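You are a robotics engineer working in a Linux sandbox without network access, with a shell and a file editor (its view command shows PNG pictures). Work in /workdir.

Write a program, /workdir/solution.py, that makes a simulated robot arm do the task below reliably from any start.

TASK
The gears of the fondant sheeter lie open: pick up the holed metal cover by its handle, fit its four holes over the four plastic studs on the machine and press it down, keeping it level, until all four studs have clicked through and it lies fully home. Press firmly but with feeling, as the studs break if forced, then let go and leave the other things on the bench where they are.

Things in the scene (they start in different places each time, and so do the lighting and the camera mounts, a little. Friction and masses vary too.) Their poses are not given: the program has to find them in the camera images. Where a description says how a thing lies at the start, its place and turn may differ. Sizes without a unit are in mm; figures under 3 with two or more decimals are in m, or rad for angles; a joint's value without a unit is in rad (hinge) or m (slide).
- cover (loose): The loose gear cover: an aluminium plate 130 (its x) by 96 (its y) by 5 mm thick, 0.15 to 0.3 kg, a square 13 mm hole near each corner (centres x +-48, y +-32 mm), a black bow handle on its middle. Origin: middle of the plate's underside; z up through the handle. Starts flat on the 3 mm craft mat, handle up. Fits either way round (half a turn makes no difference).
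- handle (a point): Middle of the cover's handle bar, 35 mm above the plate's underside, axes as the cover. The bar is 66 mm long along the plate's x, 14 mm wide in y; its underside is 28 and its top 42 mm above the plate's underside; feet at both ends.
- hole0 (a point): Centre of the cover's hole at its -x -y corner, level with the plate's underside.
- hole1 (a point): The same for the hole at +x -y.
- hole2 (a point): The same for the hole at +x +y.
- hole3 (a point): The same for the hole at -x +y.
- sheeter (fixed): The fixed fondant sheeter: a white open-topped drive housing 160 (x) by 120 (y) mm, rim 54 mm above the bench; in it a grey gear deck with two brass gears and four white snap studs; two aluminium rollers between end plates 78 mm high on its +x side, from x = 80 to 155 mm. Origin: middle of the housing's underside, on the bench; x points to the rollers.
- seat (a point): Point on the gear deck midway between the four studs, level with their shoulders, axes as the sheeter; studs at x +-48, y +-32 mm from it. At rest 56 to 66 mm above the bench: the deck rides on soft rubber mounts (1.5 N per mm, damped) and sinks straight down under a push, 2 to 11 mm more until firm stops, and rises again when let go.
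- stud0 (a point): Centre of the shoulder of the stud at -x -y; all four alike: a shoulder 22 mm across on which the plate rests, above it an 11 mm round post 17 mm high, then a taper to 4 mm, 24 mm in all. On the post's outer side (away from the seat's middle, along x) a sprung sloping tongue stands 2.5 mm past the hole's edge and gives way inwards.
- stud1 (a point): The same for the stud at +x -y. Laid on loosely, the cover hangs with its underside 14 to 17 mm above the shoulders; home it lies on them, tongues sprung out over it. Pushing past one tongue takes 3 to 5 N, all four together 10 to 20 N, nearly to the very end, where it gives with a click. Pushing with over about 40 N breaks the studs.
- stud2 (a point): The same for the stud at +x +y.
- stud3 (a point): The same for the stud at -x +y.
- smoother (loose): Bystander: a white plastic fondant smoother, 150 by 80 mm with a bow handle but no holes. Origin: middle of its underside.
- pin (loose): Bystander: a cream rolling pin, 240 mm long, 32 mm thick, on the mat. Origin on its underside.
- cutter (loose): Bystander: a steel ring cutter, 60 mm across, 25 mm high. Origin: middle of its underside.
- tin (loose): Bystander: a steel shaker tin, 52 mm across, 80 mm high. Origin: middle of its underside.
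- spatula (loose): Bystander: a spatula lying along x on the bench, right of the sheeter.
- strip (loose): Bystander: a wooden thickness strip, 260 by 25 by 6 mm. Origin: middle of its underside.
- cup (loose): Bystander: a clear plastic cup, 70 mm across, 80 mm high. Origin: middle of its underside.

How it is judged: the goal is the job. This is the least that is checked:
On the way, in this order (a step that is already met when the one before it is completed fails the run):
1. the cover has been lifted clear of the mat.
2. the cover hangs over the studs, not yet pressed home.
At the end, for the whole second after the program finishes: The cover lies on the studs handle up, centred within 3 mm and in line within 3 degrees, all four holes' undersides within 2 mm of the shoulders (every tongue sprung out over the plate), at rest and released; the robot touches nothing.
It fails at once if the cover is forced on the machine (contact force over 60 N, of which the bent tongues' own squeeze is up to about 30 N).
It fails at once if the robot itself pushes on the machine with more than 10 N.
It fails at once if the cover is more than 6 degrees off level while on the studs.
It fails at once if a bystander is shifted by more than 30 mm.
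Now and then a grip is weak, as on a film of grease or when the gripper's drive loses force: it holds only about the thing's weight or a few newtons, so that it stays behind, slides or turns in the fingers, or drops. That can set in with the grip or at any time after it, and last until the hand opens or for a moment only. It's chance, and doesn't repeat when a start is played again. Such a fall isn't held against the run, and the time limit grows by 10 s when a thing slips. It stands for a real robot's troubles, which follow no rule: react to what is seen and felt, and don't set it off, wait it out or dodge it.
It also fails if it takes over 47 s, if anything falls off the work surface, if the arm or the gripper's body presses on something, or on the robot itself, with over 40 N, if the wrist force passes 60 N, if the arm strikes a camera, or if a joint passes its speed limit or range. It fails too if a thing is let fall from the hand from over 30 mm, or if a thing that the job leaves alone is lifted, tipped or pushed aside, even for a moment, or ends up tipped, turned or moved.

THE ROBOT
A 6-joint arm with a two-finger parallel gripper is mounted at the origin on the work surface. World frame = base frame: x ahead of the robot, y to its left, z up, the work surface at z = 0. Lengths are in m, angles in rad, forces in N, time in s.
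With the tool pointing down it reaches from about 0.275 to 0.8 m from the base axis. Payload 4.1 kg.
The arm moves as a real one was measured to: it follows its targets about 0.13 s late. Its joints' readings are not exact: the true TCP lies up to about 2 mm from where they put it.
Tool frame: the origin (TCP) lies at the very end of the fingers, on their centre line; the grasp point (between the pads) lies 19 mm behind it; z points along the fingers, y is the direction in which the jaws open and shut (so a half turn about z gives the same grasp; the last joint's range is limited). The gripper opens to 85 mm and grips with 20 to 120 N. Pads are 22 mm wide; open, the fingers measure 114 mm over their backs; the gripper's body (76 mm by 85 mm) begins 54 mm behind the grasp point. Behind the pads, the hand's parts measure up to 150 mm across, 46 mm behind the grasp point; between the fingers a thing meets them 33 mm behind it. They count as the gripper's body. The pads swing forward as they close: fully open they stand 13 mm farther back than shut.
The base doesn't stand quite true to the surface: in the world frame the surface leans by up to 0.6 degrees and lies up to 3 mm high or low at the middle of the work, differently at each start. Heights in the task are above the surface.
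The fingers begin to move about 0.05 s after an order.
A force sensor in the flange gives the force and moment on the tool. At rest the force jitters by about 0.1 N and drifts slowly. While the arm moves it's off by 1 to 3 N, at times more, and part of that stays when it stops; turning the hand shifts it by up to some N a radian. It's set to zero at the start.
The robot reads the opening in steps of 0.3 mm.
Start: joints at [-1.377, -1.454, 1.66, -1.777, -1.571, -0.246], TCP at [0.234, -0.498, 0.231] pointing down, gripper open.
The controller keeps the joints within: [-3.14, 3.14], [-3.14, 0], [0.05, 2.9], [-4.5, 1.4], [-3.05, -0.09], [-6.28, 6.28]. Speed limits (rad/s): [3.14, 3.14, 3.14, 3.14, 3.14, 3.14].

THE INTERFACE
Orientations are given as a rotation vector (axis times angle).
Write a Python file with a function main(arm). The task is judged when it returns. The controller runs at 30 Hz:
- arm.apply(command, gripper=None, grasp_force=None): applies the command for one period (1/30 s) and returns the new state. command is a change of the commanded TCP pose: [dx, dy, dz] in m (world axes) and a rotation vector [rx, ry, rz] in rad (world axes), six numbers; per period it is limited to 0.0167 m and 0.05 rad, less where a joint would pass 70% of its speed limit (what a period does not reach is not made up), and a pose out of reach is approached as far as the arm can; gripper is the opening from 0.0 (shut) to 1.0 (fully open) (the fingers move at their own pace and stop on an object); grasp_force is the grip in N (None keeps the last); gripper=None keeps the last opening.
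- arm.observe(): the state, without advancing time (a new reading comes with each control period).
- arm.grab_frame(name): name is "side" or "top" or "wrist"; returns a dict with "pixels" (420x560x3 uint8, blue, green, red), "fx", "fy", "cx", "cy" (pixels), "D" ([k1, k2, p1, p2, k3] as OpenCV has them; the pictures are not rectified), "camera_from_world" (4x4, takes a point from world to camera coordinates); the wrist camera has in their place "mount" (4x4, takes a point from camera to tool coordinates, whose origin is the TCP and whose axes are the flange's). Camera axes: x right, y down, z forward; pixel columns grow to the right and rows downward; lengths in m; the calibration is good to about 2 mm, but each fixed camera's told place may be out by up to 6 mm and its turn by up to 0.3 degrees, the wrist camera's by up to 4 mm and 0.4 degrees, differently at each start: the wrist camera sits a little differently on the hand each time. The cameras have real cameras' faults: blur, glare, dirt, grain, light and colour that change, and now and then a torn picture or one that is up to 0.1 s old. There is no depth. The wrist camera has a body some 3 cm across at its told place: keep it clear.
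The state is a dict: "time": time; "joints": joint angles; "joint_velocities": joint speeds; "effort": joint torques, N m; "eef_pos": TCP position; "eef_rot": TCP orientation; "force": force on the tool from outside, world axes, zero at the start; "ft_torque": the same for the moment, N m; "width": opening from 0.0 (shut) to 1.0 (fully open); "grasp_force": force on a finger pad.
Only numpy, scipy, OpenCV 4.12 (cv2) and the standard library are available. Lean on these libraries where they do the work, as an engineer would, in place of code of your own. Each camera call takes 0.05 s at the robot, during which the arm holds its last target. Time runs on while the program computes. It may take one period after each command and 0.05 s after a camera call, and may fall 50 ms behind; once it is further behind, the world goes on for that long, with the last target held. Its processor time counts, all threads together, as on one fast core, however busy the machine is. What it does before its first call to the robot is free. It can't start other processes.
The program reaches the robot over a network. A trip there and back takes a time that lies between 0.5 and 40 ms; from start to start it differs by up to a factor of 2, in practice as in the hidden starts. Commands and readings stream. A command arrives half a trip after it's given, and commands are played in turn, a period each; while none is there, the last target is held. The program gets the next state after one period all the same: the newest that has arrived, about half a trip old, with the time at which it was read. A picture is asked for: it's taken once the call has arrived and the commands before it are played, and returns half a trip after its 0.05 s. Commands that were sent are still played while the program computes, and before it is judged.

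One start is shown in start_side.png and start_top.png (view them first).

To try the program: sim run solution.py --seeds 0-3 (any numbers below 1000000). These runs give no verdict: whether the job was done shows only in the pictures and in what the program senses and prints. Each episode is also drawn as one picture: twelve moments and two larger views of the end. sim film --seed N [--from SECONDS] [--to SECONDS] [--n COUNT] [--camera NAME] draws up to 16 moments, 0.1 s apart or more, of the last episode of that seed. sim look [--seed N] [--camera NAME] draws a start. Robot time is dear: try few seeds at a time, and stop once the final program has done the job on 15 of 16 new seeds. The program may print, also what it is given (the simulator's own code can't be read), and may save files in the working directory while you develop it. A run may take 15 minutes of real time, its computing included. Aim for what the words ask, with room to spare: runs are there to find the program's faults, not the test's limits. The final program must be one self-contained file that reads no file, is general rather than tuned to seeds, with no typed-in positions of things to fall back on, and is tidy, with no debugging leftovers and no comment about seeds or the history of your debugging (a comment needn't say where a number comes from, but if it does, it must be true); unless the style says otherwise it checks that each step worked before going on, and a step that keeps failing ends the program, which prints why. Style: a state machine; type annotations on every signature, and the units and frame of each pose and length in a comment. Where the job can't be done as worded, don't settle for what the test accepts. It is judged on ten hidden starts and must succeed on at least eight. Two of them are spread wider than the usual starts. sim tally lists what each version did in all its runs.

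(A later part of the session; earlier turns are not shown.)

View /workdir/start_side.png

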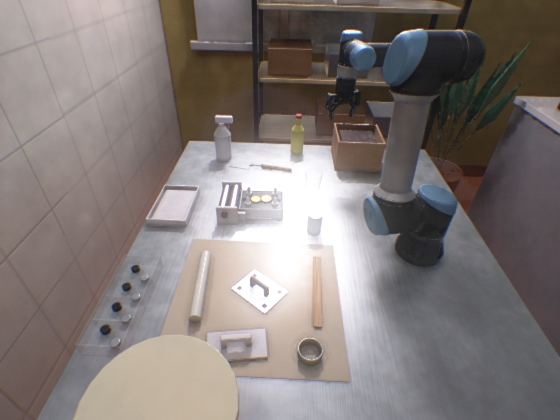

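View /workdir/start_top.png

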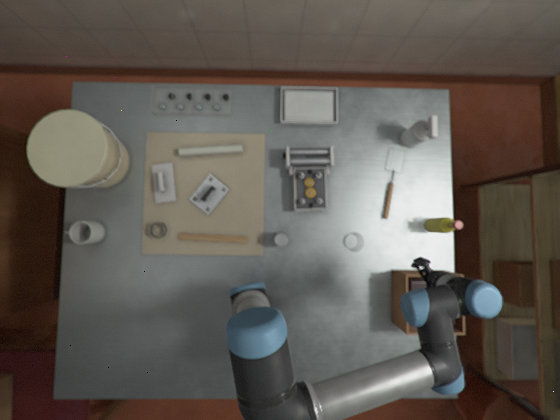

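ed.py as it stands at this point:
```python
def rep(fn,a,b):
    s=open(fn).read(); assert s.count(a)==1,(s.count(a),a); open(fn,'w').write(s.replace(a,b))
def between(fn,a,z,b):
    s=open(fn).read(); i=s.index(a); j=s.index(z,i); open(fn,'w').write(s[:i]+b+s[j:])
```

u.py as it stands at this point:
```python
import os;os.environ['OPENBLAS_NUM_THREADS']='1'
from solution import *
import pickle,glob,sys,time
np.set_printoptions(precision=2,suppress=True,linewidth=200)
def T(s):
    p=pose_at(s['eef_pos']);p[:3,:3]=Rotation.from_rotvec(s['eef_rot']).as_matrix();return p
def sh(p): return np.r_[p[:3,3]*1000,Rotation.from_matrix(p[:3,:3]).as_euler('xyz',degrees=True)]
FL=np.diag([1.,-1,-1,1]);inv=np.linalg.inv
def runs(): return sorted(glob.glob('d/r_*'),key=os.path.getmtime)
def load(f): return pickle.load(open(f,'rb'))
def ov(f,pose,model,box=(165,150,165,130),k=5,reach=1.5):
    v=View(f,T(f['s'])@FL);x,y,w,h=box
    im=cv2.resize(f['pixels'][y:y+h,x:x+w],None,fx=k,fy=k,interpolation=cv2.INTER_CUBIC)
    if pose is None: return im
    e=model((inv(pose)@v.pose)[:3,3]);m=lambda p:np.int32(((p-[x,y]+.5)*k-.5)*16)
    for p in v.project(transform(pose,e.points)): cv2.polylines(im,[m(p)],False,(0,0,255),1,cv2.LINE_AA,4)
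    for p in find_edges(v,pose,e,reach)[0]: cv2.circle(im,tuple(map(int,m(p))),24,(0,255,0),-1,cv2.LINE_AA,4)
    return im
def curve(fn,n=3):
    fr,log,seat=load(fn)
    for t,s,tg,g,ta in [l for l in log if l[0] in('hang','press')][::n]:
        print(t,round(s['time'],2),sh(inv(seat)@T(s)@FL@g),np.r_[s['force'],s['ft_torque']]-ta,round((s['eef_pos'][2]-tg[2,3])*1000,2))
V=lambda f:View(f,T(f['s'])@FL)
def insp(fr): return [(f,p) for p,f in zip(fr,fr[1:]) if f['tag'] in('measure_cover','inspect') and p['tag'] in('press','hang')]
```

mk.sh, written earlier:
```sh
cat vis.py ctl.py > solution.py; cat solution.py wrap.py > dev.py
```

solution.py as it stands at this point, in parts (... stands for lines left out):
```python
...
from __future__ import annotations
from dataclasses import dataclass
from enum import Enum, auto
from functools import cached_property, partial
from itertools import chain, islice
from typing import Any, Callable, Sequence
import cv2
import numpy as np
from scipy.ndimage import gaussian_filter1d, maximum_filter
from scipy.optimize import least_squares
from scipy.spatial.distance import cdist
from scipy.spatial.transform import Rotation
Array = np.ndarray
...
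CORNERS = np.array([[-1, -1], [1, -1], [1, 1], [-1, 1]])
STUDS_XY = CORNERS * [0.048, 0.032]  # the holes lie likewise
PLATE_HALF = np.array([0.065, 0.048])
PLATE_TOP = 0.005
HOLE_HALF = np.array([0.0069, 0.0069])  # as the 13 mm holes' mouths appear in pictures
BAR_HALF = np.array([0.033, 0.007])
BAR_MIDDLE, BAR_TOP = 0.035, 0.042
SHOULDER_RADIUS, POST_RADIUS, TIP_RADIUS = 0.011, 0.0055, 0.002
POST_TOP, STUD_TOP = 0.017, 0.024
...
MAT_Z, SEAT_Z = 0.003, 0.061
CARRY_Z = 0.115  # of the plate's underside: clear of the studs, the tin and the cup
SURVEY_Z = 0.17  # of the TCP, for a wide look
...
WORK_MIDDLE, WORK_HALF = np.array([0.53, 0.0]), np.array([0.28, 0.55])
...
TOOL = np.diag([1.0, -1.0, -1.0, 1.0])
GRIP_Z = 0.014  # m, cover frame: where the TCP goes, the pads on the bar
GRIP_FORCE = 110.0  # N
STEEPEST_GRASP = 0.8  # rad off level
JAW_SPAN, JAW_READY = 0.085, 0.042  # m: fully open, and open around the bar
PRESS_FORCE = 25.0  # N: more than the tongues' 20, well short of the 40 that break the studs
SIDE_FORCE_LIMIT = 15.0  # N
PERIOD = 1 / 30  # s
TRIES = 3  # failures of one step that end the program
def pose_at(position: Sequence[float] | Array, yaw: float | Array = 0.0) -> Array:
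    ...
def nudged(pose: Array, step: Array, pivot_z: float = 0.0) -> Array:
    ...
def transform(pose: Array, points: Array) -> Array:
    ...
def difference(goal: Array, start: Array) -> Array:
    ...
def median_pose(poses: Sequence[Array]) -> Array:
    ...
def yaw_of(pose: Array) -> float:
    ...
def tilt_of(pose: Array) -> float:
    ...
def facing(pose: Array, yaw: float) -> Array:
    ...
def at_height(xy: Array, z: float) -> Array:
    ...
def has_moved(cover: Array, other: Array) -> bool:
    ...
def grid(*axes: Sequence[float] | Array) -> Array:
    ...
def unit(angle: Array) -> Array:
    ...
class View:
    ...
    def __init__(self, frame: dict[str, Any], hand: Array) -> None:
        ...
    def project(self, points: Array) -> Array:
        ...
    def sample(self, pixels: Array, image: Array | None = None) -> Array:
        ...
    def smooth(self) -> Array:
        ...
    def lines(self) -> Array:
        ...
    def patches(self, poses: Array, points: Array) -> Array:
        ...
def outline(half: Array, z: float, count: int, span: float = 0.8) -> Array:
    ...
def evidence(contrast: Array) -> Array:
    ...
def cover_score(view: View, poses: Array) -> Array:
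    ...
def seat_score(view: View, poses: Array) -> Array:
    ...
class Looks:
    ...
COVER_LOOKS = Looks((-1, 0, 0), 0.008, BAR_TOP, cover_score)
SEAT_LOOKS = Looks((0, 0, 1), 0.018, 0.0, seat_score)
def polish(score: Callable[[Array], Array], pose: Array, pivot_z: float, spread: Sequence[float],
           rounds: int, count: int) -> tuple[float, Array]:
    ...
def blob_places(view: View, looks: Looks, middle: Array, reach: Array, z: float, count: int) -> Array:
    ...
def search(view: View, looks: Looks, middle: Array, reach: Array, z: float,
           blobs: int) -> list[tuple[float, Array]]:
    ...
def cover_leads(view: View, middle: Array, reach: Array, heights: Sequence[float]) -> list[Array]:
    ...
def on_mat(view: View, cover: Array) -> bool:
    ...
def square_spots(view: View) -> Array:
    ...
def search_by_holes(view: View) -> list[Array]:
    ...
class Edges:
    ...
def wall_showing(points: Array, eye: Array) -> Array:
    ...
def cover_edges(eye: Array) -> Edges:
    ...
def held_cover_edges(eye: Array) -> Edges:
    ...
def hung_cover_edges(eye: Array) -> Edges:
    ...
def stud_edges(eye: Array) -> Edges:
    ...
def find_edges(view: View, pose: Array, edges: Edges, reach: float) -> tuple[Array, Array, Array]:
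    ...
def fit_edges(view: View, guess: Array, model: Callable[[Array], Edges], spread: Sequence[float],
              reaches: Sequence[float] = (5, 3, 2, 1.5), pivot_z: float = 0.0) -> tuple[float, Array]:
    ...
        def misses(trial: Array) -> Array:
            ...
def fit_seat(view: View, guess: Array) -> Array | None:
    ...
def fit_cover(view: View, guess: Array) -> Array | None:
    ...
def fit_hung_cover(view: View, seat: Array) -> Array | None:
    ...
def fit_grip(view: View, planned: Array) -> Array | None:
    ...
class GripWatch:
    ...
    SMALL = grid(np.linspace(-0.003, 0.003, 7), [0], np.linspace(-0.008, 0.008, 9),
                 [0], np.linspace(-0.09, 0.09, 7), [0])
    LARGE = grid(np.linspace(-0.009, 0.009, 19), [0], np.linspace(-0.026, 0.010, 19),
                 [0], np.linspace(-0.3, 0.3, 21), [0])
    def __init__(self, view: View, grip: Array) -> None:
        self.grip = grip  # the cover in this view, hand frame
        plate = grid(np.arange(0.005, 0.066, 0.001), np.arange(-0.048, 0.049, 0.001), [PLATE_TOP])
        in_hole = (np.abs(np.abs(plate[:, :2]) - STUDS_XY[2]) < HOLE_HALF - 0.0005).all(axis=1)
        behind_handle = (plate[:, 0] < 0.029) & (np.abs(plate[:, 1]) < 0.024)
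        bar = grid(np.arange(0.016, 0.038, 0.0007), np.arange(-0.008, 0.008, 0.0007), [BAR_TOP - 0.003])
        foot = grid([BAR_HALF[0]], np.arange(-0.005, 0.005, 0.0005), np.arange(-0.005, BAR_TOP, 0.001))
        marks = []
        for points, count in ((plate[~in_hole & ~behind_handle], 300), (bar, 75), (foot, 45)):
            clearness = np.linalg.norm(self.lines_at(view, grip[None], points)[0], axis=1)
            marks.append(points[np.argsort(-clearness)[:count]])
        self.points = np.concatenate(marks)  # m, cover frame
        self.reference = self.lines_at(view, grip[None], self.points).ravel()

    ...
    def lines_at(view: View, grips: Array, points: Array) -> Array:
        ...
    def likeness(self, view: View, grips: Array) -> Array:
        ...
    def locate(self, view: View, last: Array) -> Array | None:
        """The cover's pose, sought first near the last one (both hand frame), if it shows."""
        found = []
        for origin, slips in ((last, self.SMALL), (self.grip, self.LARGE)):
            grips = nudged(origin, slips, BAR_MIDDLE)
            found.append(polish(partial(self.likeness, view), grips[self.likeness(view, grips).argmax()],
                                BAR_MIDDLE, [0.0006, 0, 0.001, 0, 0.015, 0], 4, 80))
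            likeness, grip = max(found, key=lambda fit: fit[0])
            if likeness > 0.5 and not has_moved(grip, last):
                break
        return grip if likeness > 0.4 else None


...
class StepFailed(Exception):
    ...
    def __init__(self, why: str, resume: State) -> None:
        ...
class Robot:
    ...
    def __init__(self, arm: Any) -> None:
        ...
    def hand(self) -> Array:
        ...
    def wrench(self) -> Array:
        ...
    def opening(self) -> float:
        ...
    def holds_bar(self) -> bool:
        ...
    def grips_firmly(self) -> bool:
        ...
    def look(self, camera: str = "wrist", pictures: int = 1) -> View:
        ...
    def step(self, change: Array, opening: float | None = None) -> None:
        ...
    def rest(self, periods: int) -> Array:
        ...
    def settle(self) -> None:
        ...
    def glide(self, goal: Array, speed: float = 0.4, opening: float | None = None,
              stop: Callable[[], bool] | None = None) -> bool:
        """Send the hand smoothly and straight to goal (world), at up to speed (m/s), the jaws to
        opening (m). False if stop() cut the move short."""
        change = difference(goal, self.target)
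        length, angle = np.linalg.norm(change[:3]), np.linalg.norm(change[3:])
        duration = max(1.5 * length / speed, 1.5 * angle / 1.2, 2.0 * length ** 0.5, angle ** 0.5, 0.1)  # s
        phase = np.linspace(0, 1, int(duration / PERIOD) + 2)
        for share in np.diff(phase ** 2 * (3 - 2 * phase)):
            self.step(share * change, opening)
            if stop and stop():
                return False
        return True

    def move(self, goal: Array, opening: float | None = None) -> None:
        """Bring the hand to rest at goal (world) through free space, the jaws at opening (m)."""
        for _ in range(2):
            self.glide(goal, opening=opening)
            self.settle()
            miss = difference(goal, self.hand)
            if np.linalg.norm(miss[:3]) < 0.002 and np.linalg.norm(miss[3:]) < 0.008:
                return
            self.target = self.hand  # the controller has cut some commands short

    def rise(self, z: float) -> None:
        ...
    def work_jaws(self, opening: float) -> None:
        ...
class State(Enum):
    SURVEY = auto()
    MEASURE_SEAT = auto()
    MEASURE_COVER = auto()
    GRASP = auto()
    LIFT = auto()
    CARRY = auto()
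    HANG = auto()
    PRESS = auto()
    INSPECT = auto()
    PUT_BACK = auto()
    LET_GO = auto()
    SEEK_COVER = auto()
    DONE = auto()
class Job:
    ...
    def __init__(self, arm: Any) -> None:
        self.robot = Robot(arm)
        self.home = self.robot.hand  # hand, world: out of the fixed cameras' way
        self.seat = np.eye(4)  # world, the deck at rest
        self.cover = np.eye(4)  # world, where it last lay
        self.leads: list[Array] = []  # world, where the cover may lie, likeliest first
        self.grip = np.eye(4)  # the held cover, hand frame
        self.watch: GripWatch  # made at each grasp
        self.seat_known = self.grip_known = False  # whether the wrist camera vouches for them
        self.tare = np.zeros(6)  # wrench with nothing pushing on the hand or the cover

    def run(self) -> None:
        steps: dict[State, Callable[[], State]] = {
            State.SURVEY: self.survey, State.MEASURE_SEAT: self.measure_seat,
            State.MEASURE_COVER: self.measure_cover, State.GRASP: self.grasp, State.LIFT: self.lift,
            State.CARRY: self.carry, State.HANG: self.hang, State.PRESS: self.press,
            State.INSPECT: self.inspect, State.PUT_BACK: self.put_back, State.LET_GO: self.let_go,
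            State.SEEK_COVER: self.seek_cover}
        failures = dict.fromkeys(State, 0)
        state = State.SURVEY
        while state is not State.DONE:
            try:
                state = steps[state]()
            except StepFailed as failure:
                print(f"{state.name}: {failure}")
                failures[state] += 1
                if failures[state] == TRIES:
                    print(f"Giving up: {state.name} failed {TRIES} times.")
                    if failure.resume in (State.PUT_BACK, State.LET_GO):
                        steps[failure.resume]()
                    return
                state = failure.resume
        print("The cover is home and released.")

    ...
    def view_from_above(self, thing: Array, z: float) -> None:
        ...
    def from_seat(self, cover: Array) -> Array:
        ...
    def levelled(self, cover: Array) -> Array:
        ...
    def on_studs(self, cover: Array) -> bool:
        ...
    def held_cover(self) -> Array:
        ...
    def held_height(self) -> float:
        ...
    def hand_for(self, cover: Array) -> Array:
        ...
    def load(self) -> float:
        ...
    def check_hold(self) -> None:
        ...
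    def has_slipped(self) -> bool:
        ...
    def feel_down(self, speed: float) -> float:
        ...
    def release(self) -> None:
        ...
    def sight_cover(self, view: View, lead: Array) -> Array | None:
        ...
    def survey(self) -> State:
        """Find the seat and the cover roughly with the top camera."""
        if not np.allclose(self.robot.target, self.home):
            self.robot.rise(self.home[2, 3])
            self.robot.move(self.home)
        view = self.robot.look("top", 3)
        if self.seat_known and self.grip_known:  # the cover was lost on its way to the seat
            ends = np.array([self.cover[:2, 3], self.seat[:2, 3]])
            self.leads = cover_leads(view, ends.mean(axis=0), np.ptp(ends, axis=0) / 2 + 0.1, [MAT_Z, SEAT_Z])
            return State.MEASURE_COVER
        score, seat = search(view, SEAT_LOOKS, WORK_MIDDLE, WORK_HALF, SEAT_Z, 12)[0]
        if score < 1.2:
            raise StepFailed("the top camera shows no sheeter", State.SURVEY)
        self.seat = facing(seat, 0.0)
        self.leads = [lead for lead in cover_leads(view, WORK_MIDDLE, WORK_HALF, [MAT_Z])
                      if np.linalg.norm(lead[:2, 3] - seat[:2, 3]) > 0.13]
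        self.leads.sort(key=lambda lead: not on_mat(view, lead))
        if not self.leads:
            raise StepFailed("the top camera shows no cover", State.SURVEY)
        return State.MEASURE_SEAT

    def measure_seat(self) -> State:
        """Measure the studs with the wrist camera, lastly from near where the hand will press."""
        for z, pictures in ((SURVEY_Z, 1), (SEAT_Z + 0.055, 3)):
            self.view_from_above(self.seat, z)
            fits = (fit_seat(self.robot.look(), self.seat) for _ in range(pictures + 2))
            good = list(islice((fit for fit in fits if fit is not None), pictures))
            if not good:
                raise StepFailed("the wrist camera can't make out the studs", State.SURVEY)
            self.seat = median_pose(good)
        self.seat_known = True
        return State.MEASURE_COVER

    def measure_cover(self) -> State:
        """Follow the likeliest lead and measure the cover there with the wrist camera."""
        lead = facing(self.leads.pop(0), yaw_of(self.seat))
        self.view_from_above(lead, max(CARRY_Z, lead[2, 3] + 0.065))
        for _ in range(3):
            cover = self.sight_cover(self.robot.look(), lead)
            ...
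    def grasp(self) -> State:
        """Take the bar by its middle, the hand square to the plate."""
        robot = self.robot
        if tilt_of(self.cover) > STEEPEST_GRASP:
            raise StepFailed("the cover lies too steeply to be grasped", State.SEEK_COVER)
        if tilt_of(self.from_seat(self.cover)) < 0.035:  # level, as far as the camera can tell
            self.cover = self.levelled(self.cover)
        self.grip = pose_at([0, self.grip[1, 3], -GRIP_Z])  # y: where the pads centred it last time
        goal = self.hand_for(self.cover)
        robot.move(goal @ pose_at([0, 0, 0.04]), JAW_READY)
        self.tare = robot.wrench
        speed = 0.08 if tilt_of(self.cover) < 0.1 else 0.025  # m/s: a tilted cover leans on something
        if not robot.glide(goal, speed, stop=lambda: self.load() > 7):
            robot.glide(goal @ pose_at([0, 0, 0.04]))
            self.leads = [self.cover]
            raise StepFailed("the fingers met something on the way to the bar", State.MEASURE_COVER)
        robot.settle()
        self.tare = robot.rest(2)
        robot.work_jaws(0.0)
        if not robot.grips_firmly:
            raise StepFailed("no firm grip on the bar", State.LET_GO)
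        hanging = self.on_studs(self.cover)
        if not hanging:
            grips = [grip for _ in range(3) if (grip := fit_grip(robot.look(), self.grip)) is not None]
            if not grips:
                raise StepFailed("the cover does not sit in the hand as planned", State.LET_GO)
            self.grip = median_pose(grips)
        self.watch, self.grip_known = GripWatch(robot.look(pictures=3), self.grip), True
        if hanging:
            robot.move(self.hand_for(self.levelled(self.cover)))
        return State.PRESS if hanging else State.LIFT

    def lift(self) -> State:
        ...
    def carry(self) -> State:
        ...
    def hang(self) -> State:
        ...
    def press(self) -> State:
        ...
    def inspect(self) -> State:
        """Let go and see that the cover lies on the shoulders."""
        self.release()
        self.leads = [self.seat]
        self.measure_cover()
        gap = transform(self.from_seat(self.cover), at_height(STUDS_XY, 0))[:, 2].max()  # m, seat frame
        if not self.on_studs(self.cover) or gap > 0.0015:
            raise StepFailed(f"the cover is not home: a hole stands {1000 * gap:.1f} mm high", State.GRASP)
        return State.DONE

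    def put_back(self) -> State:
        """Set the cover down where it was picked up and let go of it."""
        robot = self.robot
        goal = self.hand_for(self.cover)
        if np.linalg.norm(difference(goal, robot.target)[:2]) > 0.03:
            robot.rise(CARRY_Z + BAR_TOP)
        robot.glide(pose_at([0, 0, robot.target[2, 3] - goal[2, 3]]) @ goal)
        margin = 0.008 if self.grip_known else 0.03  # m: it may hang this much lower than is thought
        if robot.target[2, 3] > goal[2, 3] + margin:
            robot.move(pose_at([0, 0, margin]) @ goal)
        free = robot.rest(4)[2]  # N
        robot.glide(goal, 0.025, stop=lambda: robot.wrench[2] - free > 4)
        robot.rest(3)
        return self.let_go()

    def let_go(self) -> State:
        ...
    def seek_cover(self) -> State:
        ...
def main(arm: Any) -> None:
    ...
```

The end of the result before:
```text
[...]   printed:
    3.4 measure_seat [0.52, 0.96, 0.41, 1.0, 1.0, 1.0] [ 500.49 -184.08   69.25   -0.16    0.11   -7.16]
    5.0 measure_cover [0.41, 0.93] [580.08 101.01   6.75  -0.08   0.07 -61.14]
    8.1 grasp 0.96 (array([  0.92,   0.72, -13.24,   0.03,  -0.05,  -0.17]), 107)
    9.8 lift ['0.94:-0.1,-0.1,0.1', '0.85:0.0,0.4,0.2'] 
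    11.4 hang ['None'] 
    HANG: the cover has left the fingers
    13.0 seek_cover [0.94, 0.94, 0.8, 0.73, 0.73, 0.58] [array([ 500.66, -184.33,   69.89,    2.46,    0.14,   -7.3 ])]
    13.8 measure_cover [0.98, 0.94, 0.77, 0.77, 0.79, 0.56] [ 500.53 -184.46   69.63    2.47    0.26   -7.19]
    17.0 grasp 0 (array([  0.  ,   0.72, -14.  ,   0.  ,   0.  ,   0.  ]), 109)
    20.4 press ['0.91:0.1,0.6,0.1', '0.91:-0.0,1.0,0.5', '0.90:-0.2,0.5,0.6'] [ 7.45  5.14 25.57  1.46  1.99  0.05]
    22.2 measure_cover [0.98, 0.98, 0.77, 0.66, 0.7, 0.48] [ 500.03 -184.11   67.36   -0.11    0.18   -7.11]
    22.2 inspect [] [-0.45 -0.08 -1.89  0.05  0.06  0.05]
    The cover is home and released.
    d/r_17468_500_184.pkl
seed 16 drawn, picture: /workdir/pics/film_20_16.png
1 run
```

```bash
cd /workdir; python3 - <<'E'
from ed import *
rep('ctl.py','if self.seat_known and self.grip_known:','if self.picked:')
rep('ctl.py','        self.watch: GripWatch  # made at each grasp\n','        self.watch: GripWatch  # made at each grasp\n        self.picked = False  # whether the cover has been in the hand\n')
rep('ctl.py','self.watch, self.grip_known = GripWatch(robot.look(pictures=3), self.grip), True','self.watch = GripWatch(robot.look(pictures=3), self.grip)\n        self.picked = self.grip_known = True')
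rep('ctl.py','''        return grip if likeness > 0.4 else None''','''        if likeness < 0.4:
            return None
        if likeness < 0.55 and not has_moved(grip, last):  # the light on the plate has changed
            self.remember(view, grip)
        return grip''')
rep('ctl.py','''        self.grip = grip  # the cover in this view, hand frame
''','''        self.remember(view, grip)

    def remember(self, view: View, grip: Array) -> None:
        """Take the view, in which the cover has the pose grip (hand frame), as the reference."""
        self.grip = grip
''')
rep('ctl.py','np.linalg.norm(miss[:3]) < 0.002 and np.linalg.norm(miss[3:]) < 0.008','np.linalg.norm(miss[:3]) < 0.0007 and np.linalg.norm(miss[3:]) < 0.003')
rep('ctl.py','angle / 1.2','angle / 1.1')
rep('ctl.py','''        print("The cover is home and released.")
''','')
between('ctl.py','        gap = transform(','    def put_back','''        pose = self.from_seat(self.cover)
        gap = transform(pose, at_height(STUDS_XY, 0))[:, 2].max()  # m, seat frame
        seen = (f"{1000 * np.linalg.norm(pose[:2, 3]):.1f} mm off centre, turned {np.degrees(yaw_of(pose)):.1f} deg, "
                f"highest hole {1000 * gap:+.1f} mm from the unloaded shoulders")
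        if not self.on_studs(self.cover) or gap > 0.0015:
            raise StepFailed(f"the cover is not home: {seen}", State.GRASP)
        print(f"The cover is home and released: {seen}.")
        return State.DONE

''')
E
sh mk.sh; python3 - <<'E'
from u import *
def best(v,seat):
    return max((fit_edges(v,seat@pose_at([0,0,z]),hung_cover_edges,[.001,.001,.002,.006,.008,.005],(2,1.5,1)) for z in np.linspace(-.0015,.016,6)),key=lambda x:x[0])[0]
N=[];P=[]
for fn in runs():
    fr,log,seat=load(fn)
    N.append([best(V(f),seat) for f in [f for f in fr if f['tag']=='measure_seat'][:2]+[f for f in fr if f['tag']=='measure_cover'][:1]])
    P+=[best(V(f),seat) for f,p in insp(fr)]
print(np.array(N).T,np.sort(P))
E
sed -n '/^def fit_seat/,$p' solution.py
```

```text
[[0.7  0.68 0.64 0.73 0.67 0.8  0.71 0.64 0.73 0.77 0.66 0.7  0.61 0.68 0.61 0.65 0.65 0.61]
 [0.67 0.65 0.69 0.7  0.59 0.7  0.64 0.73 0.59 0.7  0.59 0.64 0.57 0.66 0.59 0.55 0.59 0.67]
 [0.   0.07 0.04 0.52 0.   0.   0.39 0.08 0.31 0.12 0.36 0.17 0.39 0.06 0.   0.34 0.34 0.16]] [0.88 0.88 0.89 0.9  0.9  0.92 0.93 0.94 0.95 0.95 0.96 0.96 0.96 0.96 0.96 0.98 0.98 0.98 0.98 1.   1.   1.   1.   1.   1.   1.  ]
def fit_seat(view: View, guess: Array) -> Array | None:
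    """The seat's pose (world) near the guess (world), if its studs show."""
    spread = [0.005, 0.005, 0.01, 0.004, 0.004, 0.05]
    match, pose = fit_edges(view, guess, stud_edges, spread)
    if match < 0.85:
        for _, rough in search(view, SEAT_LOOKS, guess[:2, 3], np.full(2, 0.06), SEAT_Z, 2):
            match, pose = max((match, pose), fit_edges(view, rough, stud_edges, spread), key=lambda fit: fit[0])
    return facing(pose, yaw_of(guess)) if match > 0.65 else None


def fit_cover(view: View, guess: Array) -> Array | None:
    """The pose (world) of the cover lying, perhaps tilted, near the guess (world), if it shows."""
    best = (0.0, guess)
    for shift, lift, lean in ((0, 0, 0), (0.008, 0.005, 0), (0.01, 0.02, 0.15), (0.015, 0.03, 0.3)):
        rough = guess
        if shift:
            rough = polish(partial(cover_score, view), guess, BAR_TOP,
                           [shift, shift, lift, lean, lean, 0.1], 8, 300)[1]
        fit = fit_edges(view, rough, cover_edges, [0.005, 0.005, 0.01, 0.08, 0.08, 0.05], (5, 4, 3, 2, 1.5))
        best = max(best, fit, key=lambda found: found[0])
        if best[0] > 0.85:
            break
    return best[1] if best[0] > 0.65 else None


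def fit_hung_cover(view: View, seat: Array) -> Array | None:
    """The pose (world) of the cover anywhere on the studs of the seat (world), if it is there.
    Each fit reaches only a little way, or the housing's rim would pass for the plate's edge."""
    best = (0.0, seat)
    for z in np.linspace(-0.0015, 0.016, 6):  # m, seat frame: the cover's weight sinks the deck a little
        fit = fit_edges(view, seat @ pose_at([0, 0, z]), hung_cover_edges,
                        [0.001, 0.001, 0.002, 0.006, 0.008, 0.005], (2, 1.5, 1))
        if fit[0] > best[0] + 0.03:
            best = fit
    return best[1] if best[0] > 0.78 else None


def fit_grip(view: View, planned: Array) -> Array | None:
    """The freshly gripped cover's pose near the planned one, both in the hand frame, if it shows.
    The closing pads centre the bar, which shifts it along y by the error of the camera's mount."""
    fits = [fit_edges(view, view.hand @ planned @ pose_at([0, shift, 0]), held_cover_edges,
                      [0.002, 0.004, 0.002, 0.003, 0.008, 0.008], (3, 2, 1.5), BAR_MIDDLE)
            for shift in (0, -0.002, 0.002, -0.004, 0.004)]
    match, pose = max(fits, key=lambda fit: fit[0])
    return np.linalg.inv(view.hand) @ pose if match > 0.65 else None


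class GripWatch:
    """Follows the cover in the hand by how it looked when it was gripped.
    Between flat pads it can only slide in x and z, and pitch."""
    # Slips that are tried, [m, rad], cover frame.
    SMALL = grid(np.linspace(-0.003, 0.003, 7), [0], np.linspace(-0.008, 0.008, 9),
                 [0], np.linspace(-0.09, 0.09, 7), [0])
    LARGE = grid(np.linspace(-0.009, 0.009, 19), [0], np.linspace(-0.026, 0.010, 19),
                 [0], np.linspace(-0.3, 0.3, 21), [0])

    def __init__(self, view: View, grip: Array) -> None:
        self.remember(view, grip)

    def remember(self, view: View, grip: Array) -> None:
        """Take the view, in which the cover has the pose grip (hand frame), as the reference."""
        self.grip = grip
        plate = grid(np.arange(0.005, 0.066, 0.001), np.arange(-0.048, 0.049, 0.001), [PLATE_TOP])
        in_hole = (np.abs(np.abs(plate[:, :2]) - STUDS_XY[2]) < HOLE_HALF - 0.0005).all(axis=1)
        behind_handle = (plate[:, 0] < 0.029) & (np.abs(plate[:, 1]) < 0.024)
        bar = grid(np.arange(0.016, 0.038, 0.0007), np.arange(-0.008, 0.008, 0.0007), [BAR_TOP - 0.003])
        foot = grid([BAR_HALF[0]], np.arange(-0.005, 0.005, 0.0005), np.arange(-0.005, BAR_TOP, 0.001))
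        marks = []
        for points, count in ((plate[~in_hole & ~behind_handle], 300), (bar, 75), (foot, 45)):
            clearness = np.linalg.norm(self.lines_at(view, grip[None], points)[0], axis=1)
            marks.append(points[np.argsort(-clearness)[:count]])
        self.points = np.concatenate(marks)  # m, cover frame
        self.reference = self.lines_at(view, grip[None], self.points).ravel()

    @staticmethod
    def lines_at(view: View, grips: Array, points: Array) -> Array:
        """Line vectors at the points (m, cover frame) for each pose of the cover (hand frame)."""
        return view.sample(view.project(transform(view.hand @ grips, points)), view.lines)

    def likeness(self, view: View, grips: Array) -> Array:
        """Correlation with the reference for each pose of the cover (hand frame)."""
        lines = self.lines_at(view, grips, self.points).reshape(len(grips), -1)
        return lines @ self.reference / (np.linalg.norm(lines, axis=1) * np.linalg.norm(self.reference) + 1e-6)

    def locate(self, view: View, last: Array) -> Array | None:
        """The cover's pose, sought first near the last one (both hand frame), if it shows."""
        found = []
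        for origin, slips in ((last, self.SMALL), (self.grip, self.LARGE)):
            grips = nudged(origin, slips, BAR_MIDDLE)
            found.append(polish(partial(self.likeness, view), grips[self.likeness(view, grips).argmax()],
                                BAR_MIDDLE, [0.0006, 0, 0.001, 0, 0.015, 0], 4, 80))
            likeness, grip = max(found, key=lambda fit: fit[0])
            if likeness > 0.5 and not has_moved(grip, last):
                break
        if likeness < 0.4:
            return None
        if likeness < 0.55 and not has_moved(grip, last):  # the light on the plate has changed
            self.remember(view, grip)
        return grip


# ---------------------------------------------------------------- the arm

class StepFailed(Exception):
    """A step did not work; the job goes on at the given state."""

    def __init__(self, why: str, resume: State) -> None:
        super().__init__(why)
        self.resume = resume


class Robot:
    """Motion and sensing."""

    def __init__(self, arm: Any) -> None:
        self.arm = arm
        self.state: dict[str, Any] = arm.observe()
        self.target = self.hand  # commanded pose of the hand, world

    @property
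    def hand(self) -> Array:
        """Measured pose of the hand, world."""
        return nudged(pose_at(self.state["eef_pos"]), np.r_[0, 0, 0, self.state["eef_rot"]]) @ TOOL

    @property
    def wrench(self) -> Array:
        """[Force N, moment N m] on the tool, world axes."""
        return np.r_[self.state["force"], self.state["ft_torque"]]

    @property
    def opening(self) -> float:
        """Gap between the pads, m."""
        return float(self.state["width"]) * JAW_SPAN

    @property
    def holds_bar(self) -> bool:
        """Whether the fingers stand about the bar's width apart."""
        return abs(self.opening - 2 * BAR_HALF[1]) < 0.005

    @property
    def grips_firmly(self) -> bool:
        """Whether the pads squeeze the bar with a good part of the force asked for."""
        return self.holds_bar and self.state["grasp_force"] > GRIP_FORCE / 2

    def look(self, camera: str = "wrist", pictures: int = 1) -> View:
        """A view from the camera: the median of that many pictures."""
        frames = [self.arm.grab_frame(camera) for _ in range(pictures)]
        self.state = self.arm.observe()
        pixels = np.sort([frame["pixels"] for frame in frames], axis=0)[pictures // 2]
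        return View({**frames[0], "pixels": pixels}, self.hand)

    def step(self, change: Array, opening: float | None = None) -> None:
        """One period: change the target by [m, rad] (world axes) and set the jaws' gap (m)."""
        self.state = self.arm.apply(change, None if opening is None else opening / JAW_SPAN, GRIP_FORCE)
        target = pose_at(self.target[:3, 3] + change[:3])
        target[:3, :3] = Rotation.from_rotvec(change[3:]).as_matrix() @ self.target[:3, :3]
        self.target = target

    def rest(self, periods: int) -> Array:
        """Hold still; returns the mean wrench."""
        readings = []
        for _ in range(periods):
            self.step(np.zeros(6))
            readings.append(self.wrench)
        return np.mean(readings, axis=0)

    def settle(self) -> None:
        """Wait for the arm to come to rest."""
        self.rest(5)
        for _ in range(15):
            if np.abs(self.state["joint_velocities"]).max() < 0.006:
                return
            self.rest(1)

    def glide(self, goal: Array, speed: float = 0.4, opening: float | None = None,
              stop: Callable[[], bool] | None = None) -> bool:
        """Send the hand smoothly and straight to goal (world), at up to speed (m/s), the jaws to
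        opening (m). False if stop() cut the move short."""
        change = difference(goal, self.target)
        length, angle = np.linalg.norm(change[:3]), np.linalg.norm(change[3:])
        duration = max(1.5 * length / speed, 1.5 * angle / 1.1, 2.0 * length ** 0.5, angle ** 0.5, 0.1)  # s
        phase = np.linspace(0, 1, int(duration / PERIOD) + 2)
        for share in np.diff(phase ** 2 * (3 - 2 * phase)):
            self.step(share * change, opening)
            if stop and stop():
                return False
        return True

    def move(self, goal: Array, opening: float | None = None) -> None:
        """Bring the hand to rest at goal (world) through free space, the jaws at opening (m)."""
        for _ in range(2):
            self.glide(goal, opening=opening)
            self.settle()
            miss = difference(goal, self.hand)
            if np.linalg.norm(miss[:3]) < 0.0007 and np.linalg.norm(miss[3:]) < 0.003:
                return
            self.target = self.hand  # the controller has cut some commands short

    def rise(self, z: float) -> None:
        """Take the TCP straight up to at least z (m, world)."""
        if z > self.target[2, 3]:
            self.glide(pose_at([0, 0, z - self.target[2, 3]]) @ self.target)

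    def work_jaws(self, opening: float) -> None:
        """Move the jaws gently to opening (m)."""
        for gap in np.linspace(self.opening, opening, 15):
            self.step(np.zeros(6), float(np.clip(gap, 0, JAW_SPAN)))
        self.rest(4)


# ---------------------------------------------------------------- the job

class State(Enum):
    SURVEY = auto()
    MEASURE_SEAT = auto()
    MEASURE_COVER = auto()
    GRASP = auto()
    LIFT = auto()
    CARRY = auto()
    HANG = auto()
    PRESS = auto()
    INSPECT = auto()
    PUT_BACK = auto()
    LET_GO = auto()
    SEEK_COVER = auto()
    DONE = auto()


class Job:
    """The state machine. Each state's method returns the next state or raises StepFailed."""

    def __init__(self, arm: Any) -> None:
        self.robot = Robot(arm)
        self.home = self.robot.hand  # hand, world: out of the fixed cameras' way
        self.seat = np.eye(4)  # world, the deck at rest
        self.cover = np.eye(4)  # world, where it last lay
        self.leads: list[Array] = []  # world, where the cover may lie, likeliest first
        self.grip = np.eye(4)  # the held cover, hand frame
        self.watch: GripWatch  # made at each grasp
        self.picked = False  # whether the cover has been in the hand
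        self.seat_known = self.grip_known = False  # whether the wrist camera vouches for them
        self.tare = np.zeros(6)  # wrench with nothing pushing on the hand or the cover

    def run(self) -> None:
        steps: dict[State, Callable[[], State]] = {
            State.SURVEY: self.survey, State.MEASURE_SEAT: self.measure_seat,
            State.MEASURE_COVER: self.measure_cover, State.GRASP: self.grasp, State.LIFT: self.lift,
            State.CARRY: self.carry, State.HANG: self.hang, State.PRESS: self.press,
            State.INSPECT: self.inspect, State.PUT_BACK: self.put_back, State.LET_GO: self.let_go,
            State.SEEK_COVER: self.seek_cover}
        failures = dict.fromkeys(State, 0)
        state = State.SURVEY
        while state is not State.DONE:
            try:
                state = steps[state]()
            except StepFailed as failure:
                print(f"{state.name}: {failure}")
                failures[state] += 1
                if failures[state] == TRIES:
                    print(f"Giving up: {state.name} failed {TRIES} times.")
                    if failure.resume in (State.PUT_BACK, State.LET_GO):
                        steps[failure.resume]()
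                    return
                state = failure.resume

    # Helpers

    def view_from_above(self, thing: Array, z: float) -> None:
        """Bring the open hand to height z (m, world) with the thing (pose, world) in clear view."""
        goal = pose_at([*thing[:2, 3], z], yaw_of(thing)) @ pose_at([-0.03, 0, 0])
        if np.linalg.norm(difference(goal, self.robot.target)[:2]) > 0.05:
            self.robot.rise(CARRY_Z)
        self.robot.move(goal, JAW_SPAN)

    def from_seat(self, cover: Array) -> Array:
        """The cover's pose (world) in the seat's frame."""
        return np.linalg.inv(self.seat) @ facing(cover, yaw_of(self.seat))

    def levelled(self, cover: Array) -> Array:
        """The cover's pose (world) turned parallel to the seat, and so to the bench."""
        pose = np.linalg.inv(self.seat) @ cover
        return self.seat @ pose_at(pose[:3, 3], yaw_of(pose))

    def on_studs(self, cover: Array) -> bool:
        """Whether the studs stand in the holes of the cover (pose, world)."""
        pose = self.from_seat(cover)
        return bool(np.linalg.norm(pose[:2, 3]) < 0.003 and pose[2, 3] < POST_TOP + 0.003
                    and abs(yaw_of(pose)) < 0.05 and tilt_of(pose) < 0.1)

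    def held_cover(self) -> Array:
        """Pose of the cover in the fingers, world."""
        return self.robot.hand @ self.grip

    def held_height(self) -> float:
        """Height of the held plate's underside, m, seat frame."""
        return float(self.from_seat(self.held_cover())[2, 3])

    def hand_for(self, cover: Array) -> Array:
        """The hand's pose (world) that puts the held cover at the given pose (world)."""
        return cover @ np.linalg.inv(self.grip)

    def load(self) -> float:
        """Size of the force on the hand beyond the tare, N."""
        return float(np.linalg.norm((self.robot.wrench - self.tare)[:3]))

    def check_hold(self) -> None:
        """Fail the step if the fingers have closed on nothing."""
        if not self.robot.holds_bar:
            self.leads = []
            raise StepFailed("the cover has left the fingers", State.SEEK_COVER)

    def has_slipped(self) -> bool:
        """Whether two looks agree that the cover has moved in the fingers. If so, the new grip is noted."""
        seen = []
        for _ in range(2):
            self.check_hold()
            grip = self.watch.locate(self.robot.look(), self.grip)
            if grip is not None:
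                if not has_moved(grip, self.grip):
                    return False
                seen.append(grip)
        self.check_hold()
        self.grip_known = bool(seen)
        self.grip = seen[-1] if seen else self.grip
        return True

    def feel_down(self, speed: float) -> float:
        """One period down the studs at speed (m/s), yielding to side forces and twist. Returns the push, N."""
        load = self.robot.wrench - self.tare
        if np.linalg.norm(load[:2]) > SIDE_FORCE_LIMIT:
            speed = 0.0
        slack = np.array([2.0, 2.0, 0, 0, 0, 0.08])  # N, N m: the sensor's own error
        give = np.array([4e-4, 4e-4, 0, 0, 0, 0.06])  # m/s per N, rad/s per N m
        limit = np.array([0.004, 0.004, 0, 0, 0, 0.03])  # m/s, rad/s
        velocity = np.clip(give * (load - np.clip(load, -slack, slack)), -limit, limit)
        velocity[:3] -= speed * self.seat[:3, 2]
        self.robot.step(velocity * PERIOD)
        return float(self.robot.wrench[2] - self.tare[2])

    def release(self) -> None:
        """Open the fingers and draw them clear of the handle."""
        self.leads = [self.held_cover(), self.cover]
        self.robot.work_jaws(JAW_READY)
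        self.robot.glide(self.robot.target @ pose_at([0, 0, 0.045]))

    def sight_cover(self, view: View, lead: Array) -> Array | None:
        """The cover's pose near the lead (both world), if it shows."""
        if np.linalg.norm(self.from_seat(lead)[:2, 3]) < 0.02:
            cover = fit_hung_cover(view, self.seat)
            if cover is not None:
                return cover
        return fit_cover(view, lead)

    # States

    def survey(self) -> State:
        """Find the seat and the cover roughly with the top camera."""
        if not np.allclose(self.robot.target, self.home):
            self.robot.rise(self.home[2, 3])
            self.robot.move(self.home)
        view = self.robot.look("top", 3)
        if self.picked:  # the cover was lost on its way to the seat
            ends = np.array([self.cover[:2, 3], self.seat[:2, 3]])
            self.leads = cover_leads(view, ends.mean(axis=0), np.ptp(ends, axis=0) / 2 + 0.1, [MAT_Z, SEAT_Z])
            return State.MEASURE_COVER
        score, seat = search(view, SEAT_LOOKS, WORK_MIDDLE, WORK_HALF, SEAT_Z, 12)[0]
        if score < 1.2:
            raise StepFailed("the top camera shows no sheeter", State.SURVEY)
        self.seat = facing(seat, 0.0)
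        self.leads = [lead for lead in cover_leads(view, WORK_MIDDLE, WORK_HALF, [MAT_Z])
                      if np.linalg.norm(lead[:2, 3] - seat[:2, 3]) > 0.13]
        self.leads.sort(key=lambda lead: not on_mat(view, lead))
        if not self.leads:
            raise StepFailed("the top camera shows no cover", State.SURVEY)
        return State.MEASURE_SEAT

    def measure_seat(self) -> State:
        """Measure the studs with the wrist camera, lastly from near where the hand will press."""
        for z, pictures in ((SURVEY_Z, 1), (SEAT_Z + 0.055, 3)):
            self.view_from_above(self.seat, z)
            fits = (fit_seat(self.robot.look(), self.seat) for _ in range(pictures + 2))
            good = list(islice((fit for fit in fits if fit is not None), pictures))
            if not good:
                raise StepFailed("the wrist camera can't make out the studs", State.SURVEY)
            self.seat = median_pose(good)
        self.seat_known = True
        return State.MEASURE_COVER

    def measure_cover(self) -> State:
        """Follow the likeliest lead and measure the cover there with the wrist camera."""
        lead = facing(self.leads.pop(0), yaw_of(self.seat))
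        self.view_from_above(lead, max(CARRY_Z, lead[2, 3] + 0.065))
        for _ in range(3):
            cover = self.sight_cover(self.robot.look(), lead)
            if cover is not None:
                self.cover = cover
                return State.GRASP
        raise StepFailed("the cover is not where it was expected", State.SEEK_COVER)

    def grasp(self) -> State:
        """Take the bar by its middle, the hand square to the plate."""
        robot = self.robot
        if tilt_of(self.cover) > STEEPEST_GRASP:
            raise StepFailed("the cover lies too steeply to be grasped", State.SEEK_COVER)
        if tilt_of(self.from_seat(self.cover)) < 0.035:  # level, as far as the camera can tell
            self.cover = self.levelled(self.cover)
        self.grip = pose_at([0, self.grip[1, 3], -GRIP_Z])  # y: where the pads centred it last time
        goal = self.hand_for(self.cover)
        robot.move(goal @ pose_at([0, 0, 0.04]), JAW_READY)
        self.tare = robot.wrench
        speed = 0.08 if tilt_of(self.cover) < 0.1 else 0.025  # m/s: a tilted cover leans on something
        if not robot.glide(goal, speed, stop=lambda: self.load() > 7):
            robot.glide(goal @ pose_at([0, 0, 0.04]))
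            self.leads = [self.cover]
            raise StepFailed("the fingers met something on the way to the bar", State.MEASURE_COVER)
        robot.settle()
        self.tare = robot.rest(2)
        robot.work_jaws(0.0)
        if not robot.grips_firmly:
            raise StepFailed("no firm grip on the bar", State.LET_GO)
        hanging = self.on_studs(self.cover)
        if not hanging:
            grips = [grip for _ in range(3) if (grip := fit_grip(robot.look(), self.grip)) is not None]
            if not grips:
                raise StepFailed("the cover does not sit in the hand as planned", State.LET_GO)
            self.grip = median_pose(grips)
        self.watch = GripWatch(robot.look(pictures=3), self.grip)
        self.picked = self.grip_known = True
        if hanging:
            robot.move(self.hand_for(self.levelled(self.cover)))
        return State.PRESS if hanging else State.LIFT

    def lift(self) -> State:
        """Lift a little, then to carrying height, seeing each time that the cover has come along."""
        low = pose_at([0, 0, 0.015]) @ self.held_cover()
        high = pose_at([*low[:2, 3], max(CARRY_Z, low[2, 3] + 0.015)], yaw_of(low))
        for goal in (low, high):
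            if not self.robot.glide(self.hand_for(goal), stop=lambda: self.load() > 18):
                raise StepFailed("the cover is caught on something", State.PUT_BACK)
            self.robot.settle()
            if self.has_slipped() or not self.robot.grips_firmly:
                raise StepFailed("the grip does not hold", State.PUT_BACK)
        return State.CARRY

    def carry(self) -> State:
        """Bring the cover over the studs."""
        height = max(self.held_cover()[2, 3] - self.seat[2, 3], STUD_TOP + 0.02)  # m, seat frame
        self.robot.glide(self.hand_for(self.seat @ pose_at([0, 0, height])), stop=lambda: not self.robot.holds_bar)
        self.robot.settle()
        self.check_hold()
        return State.HANG

    def hang(self) -> State:
        """Line the holes up just over the studs' tips, then lower the cover until it meets the tongues."""
        robot = self.robot
        ready = self.seat @ pose_at([0, 0, STUD_TOP + 0.004])  # cover, world
        slipped = False
        for arrived in (False, True):
            shifted = self.has_slipped()
            if not self.grip_known:
                raise StepFailed("the cover can't be made out in the hand", State.PUT_BACK)
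            if shifted or not arrived:
                robot.move(self.hand_for(ready))
            slipped |= shifted
        self.tare = robot.rest(3)
        for _ in range(round(3 / PERIOD)):
            if self.feel_down(0.010) > 9 or self.held_height() < 0.013:
                break
        if self.held_height() > 0.016:
            self.seat_known = False
            raise StepFailed("the plate stands on the studs' tips", State.PUT_BACK)
        if slipped:
            raise StepFailed("the cover hangs, but the grip has slipped on the way", State.LET_GO)
        return State.PRESS

    def press(self) -> State:
        """Press, more slowly as the force grows, until the cover stands firm under the full force."""
        robot = self.robot
        push, firm, slipped = 0.0, 0, False
        for period in range(round(12 / PERIOD)):
            speed = np.interp(push, [6, 12, 20, PRESS_FORCE, PRESS_FORCE + 8], [0.006, 0.005, 0.0025, 0, -0.006])
            push = self.feel_down(speed)
            firm = firm + 1 if push > PRESS_FORCE - 2 else 0
            slipped = period % 25 == 24 and (not robot.grips_firmly or self.has_slipped())
            if firm == 10 or slipped:
                break
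        depth = self.held_height()
        for _ in range(round(2 / PERIOD)):  # ease off, so that the deck does not spring back
            if self.feel_down(-0.010) < 4:
                break
        if slipped:
            raise StepFailed("the grip does not hold", State.LET_GO)
        if firm < 10 or depth > 0:
            raise StepFailed("the cover did not come to a firm stop on the shoulders", State.LET_GO)
        return State.INSPECT

    def inspect(self) -> State:
        """Let go and see that the cover lies on the shoulders."""
        self.release()
        self.leads = [self.seat]
        self.measure_cover()
        pose = self.from_seat(self.cover)
        gap = transform(pose, at_height(STUDS_XY, 0))[:, 2].max()  # m, seat frame
        seen = (f"{1000 * np.linalg.norm(pose[:2, 3]):.1f} mm off centre, turned {np.degrees(yaw_of(pose)):.1f} deg, "
                f"highest hole {1000 * gap:+.1f} mm from the unloaded shoulders")
        if not self.on_studs(self.cover) or gap > 0.0015:
            raise StepFailed(f"the cover is not home: {seen}", State.GRASP)
        print(f"The cover is home and released: {seen}.")
        return State.DONE

    def put_back(self) -> State:
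        """Set the cover down where it was picked up and let go of it."""
        robot = self.robot
        goal = self.hand_for(self.cover)
        if np.linalg.norm(difference(goal, robot.target)[:2]) > 0.03:
            robot.rise(CARRY_Z + BAR_TOP)
        robot.glide(pose_at([0, 0, robot.target[2, 3] - goal[2, 3]]) @ goal)
        margin = 0.008 if self.grip_known else 0.03  # m: it may hang this much lower than is thought
        if robot.target[2, 3] > goal[2, 3] + margin:
            robot.move(pose_at([0, 0, margin]) @ goal)
        free = robot.rest(4)[2]  # N
        robot.glide(goal, 0.025, stop=lambda: robot.wrench[2] - free > 4)
        robot.rest(3)
        return self.let_go()

    def let_go(self) -> State:
        """Open the hand where the cover rests, to grip it anew."""
        self.release()
        return State.MEASURE_COVER if self.seat_known else State.MEASURE_SEAT

    def seek_cover(self) -> State:
        """Look around from above for a cover that has been lost."""
        self.robot.rise(SURVEY_Z)
        self.robot.work_jaws(JAW_SPAN)
        view = self.robot.look()
        searches = (partial(search_by_holes, view),
                    partial(cover_leads, view, view.pose[:2, 3], np.full(2, 0.25), [MAT_Z, SEAT_Z + POST_TOP]))
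        sightings = chain([fit_hung_cover(view, self.seat)],
                          (self.sight_cover(view, lead) for find in searches for lead in find()[:3]))
        cover = next((sighting for sighting in sightings if sighting is not None), None)
        if cover is None:
            raise StepFailed("the wrist camera shows no cover", State.MEASURE_COVER if self.leads else State.SURVEY)
        self.leads = [cover]
        return State.MEASURE_COVER


def main(arm: Any) -> None:
    Job(arm).run()
```

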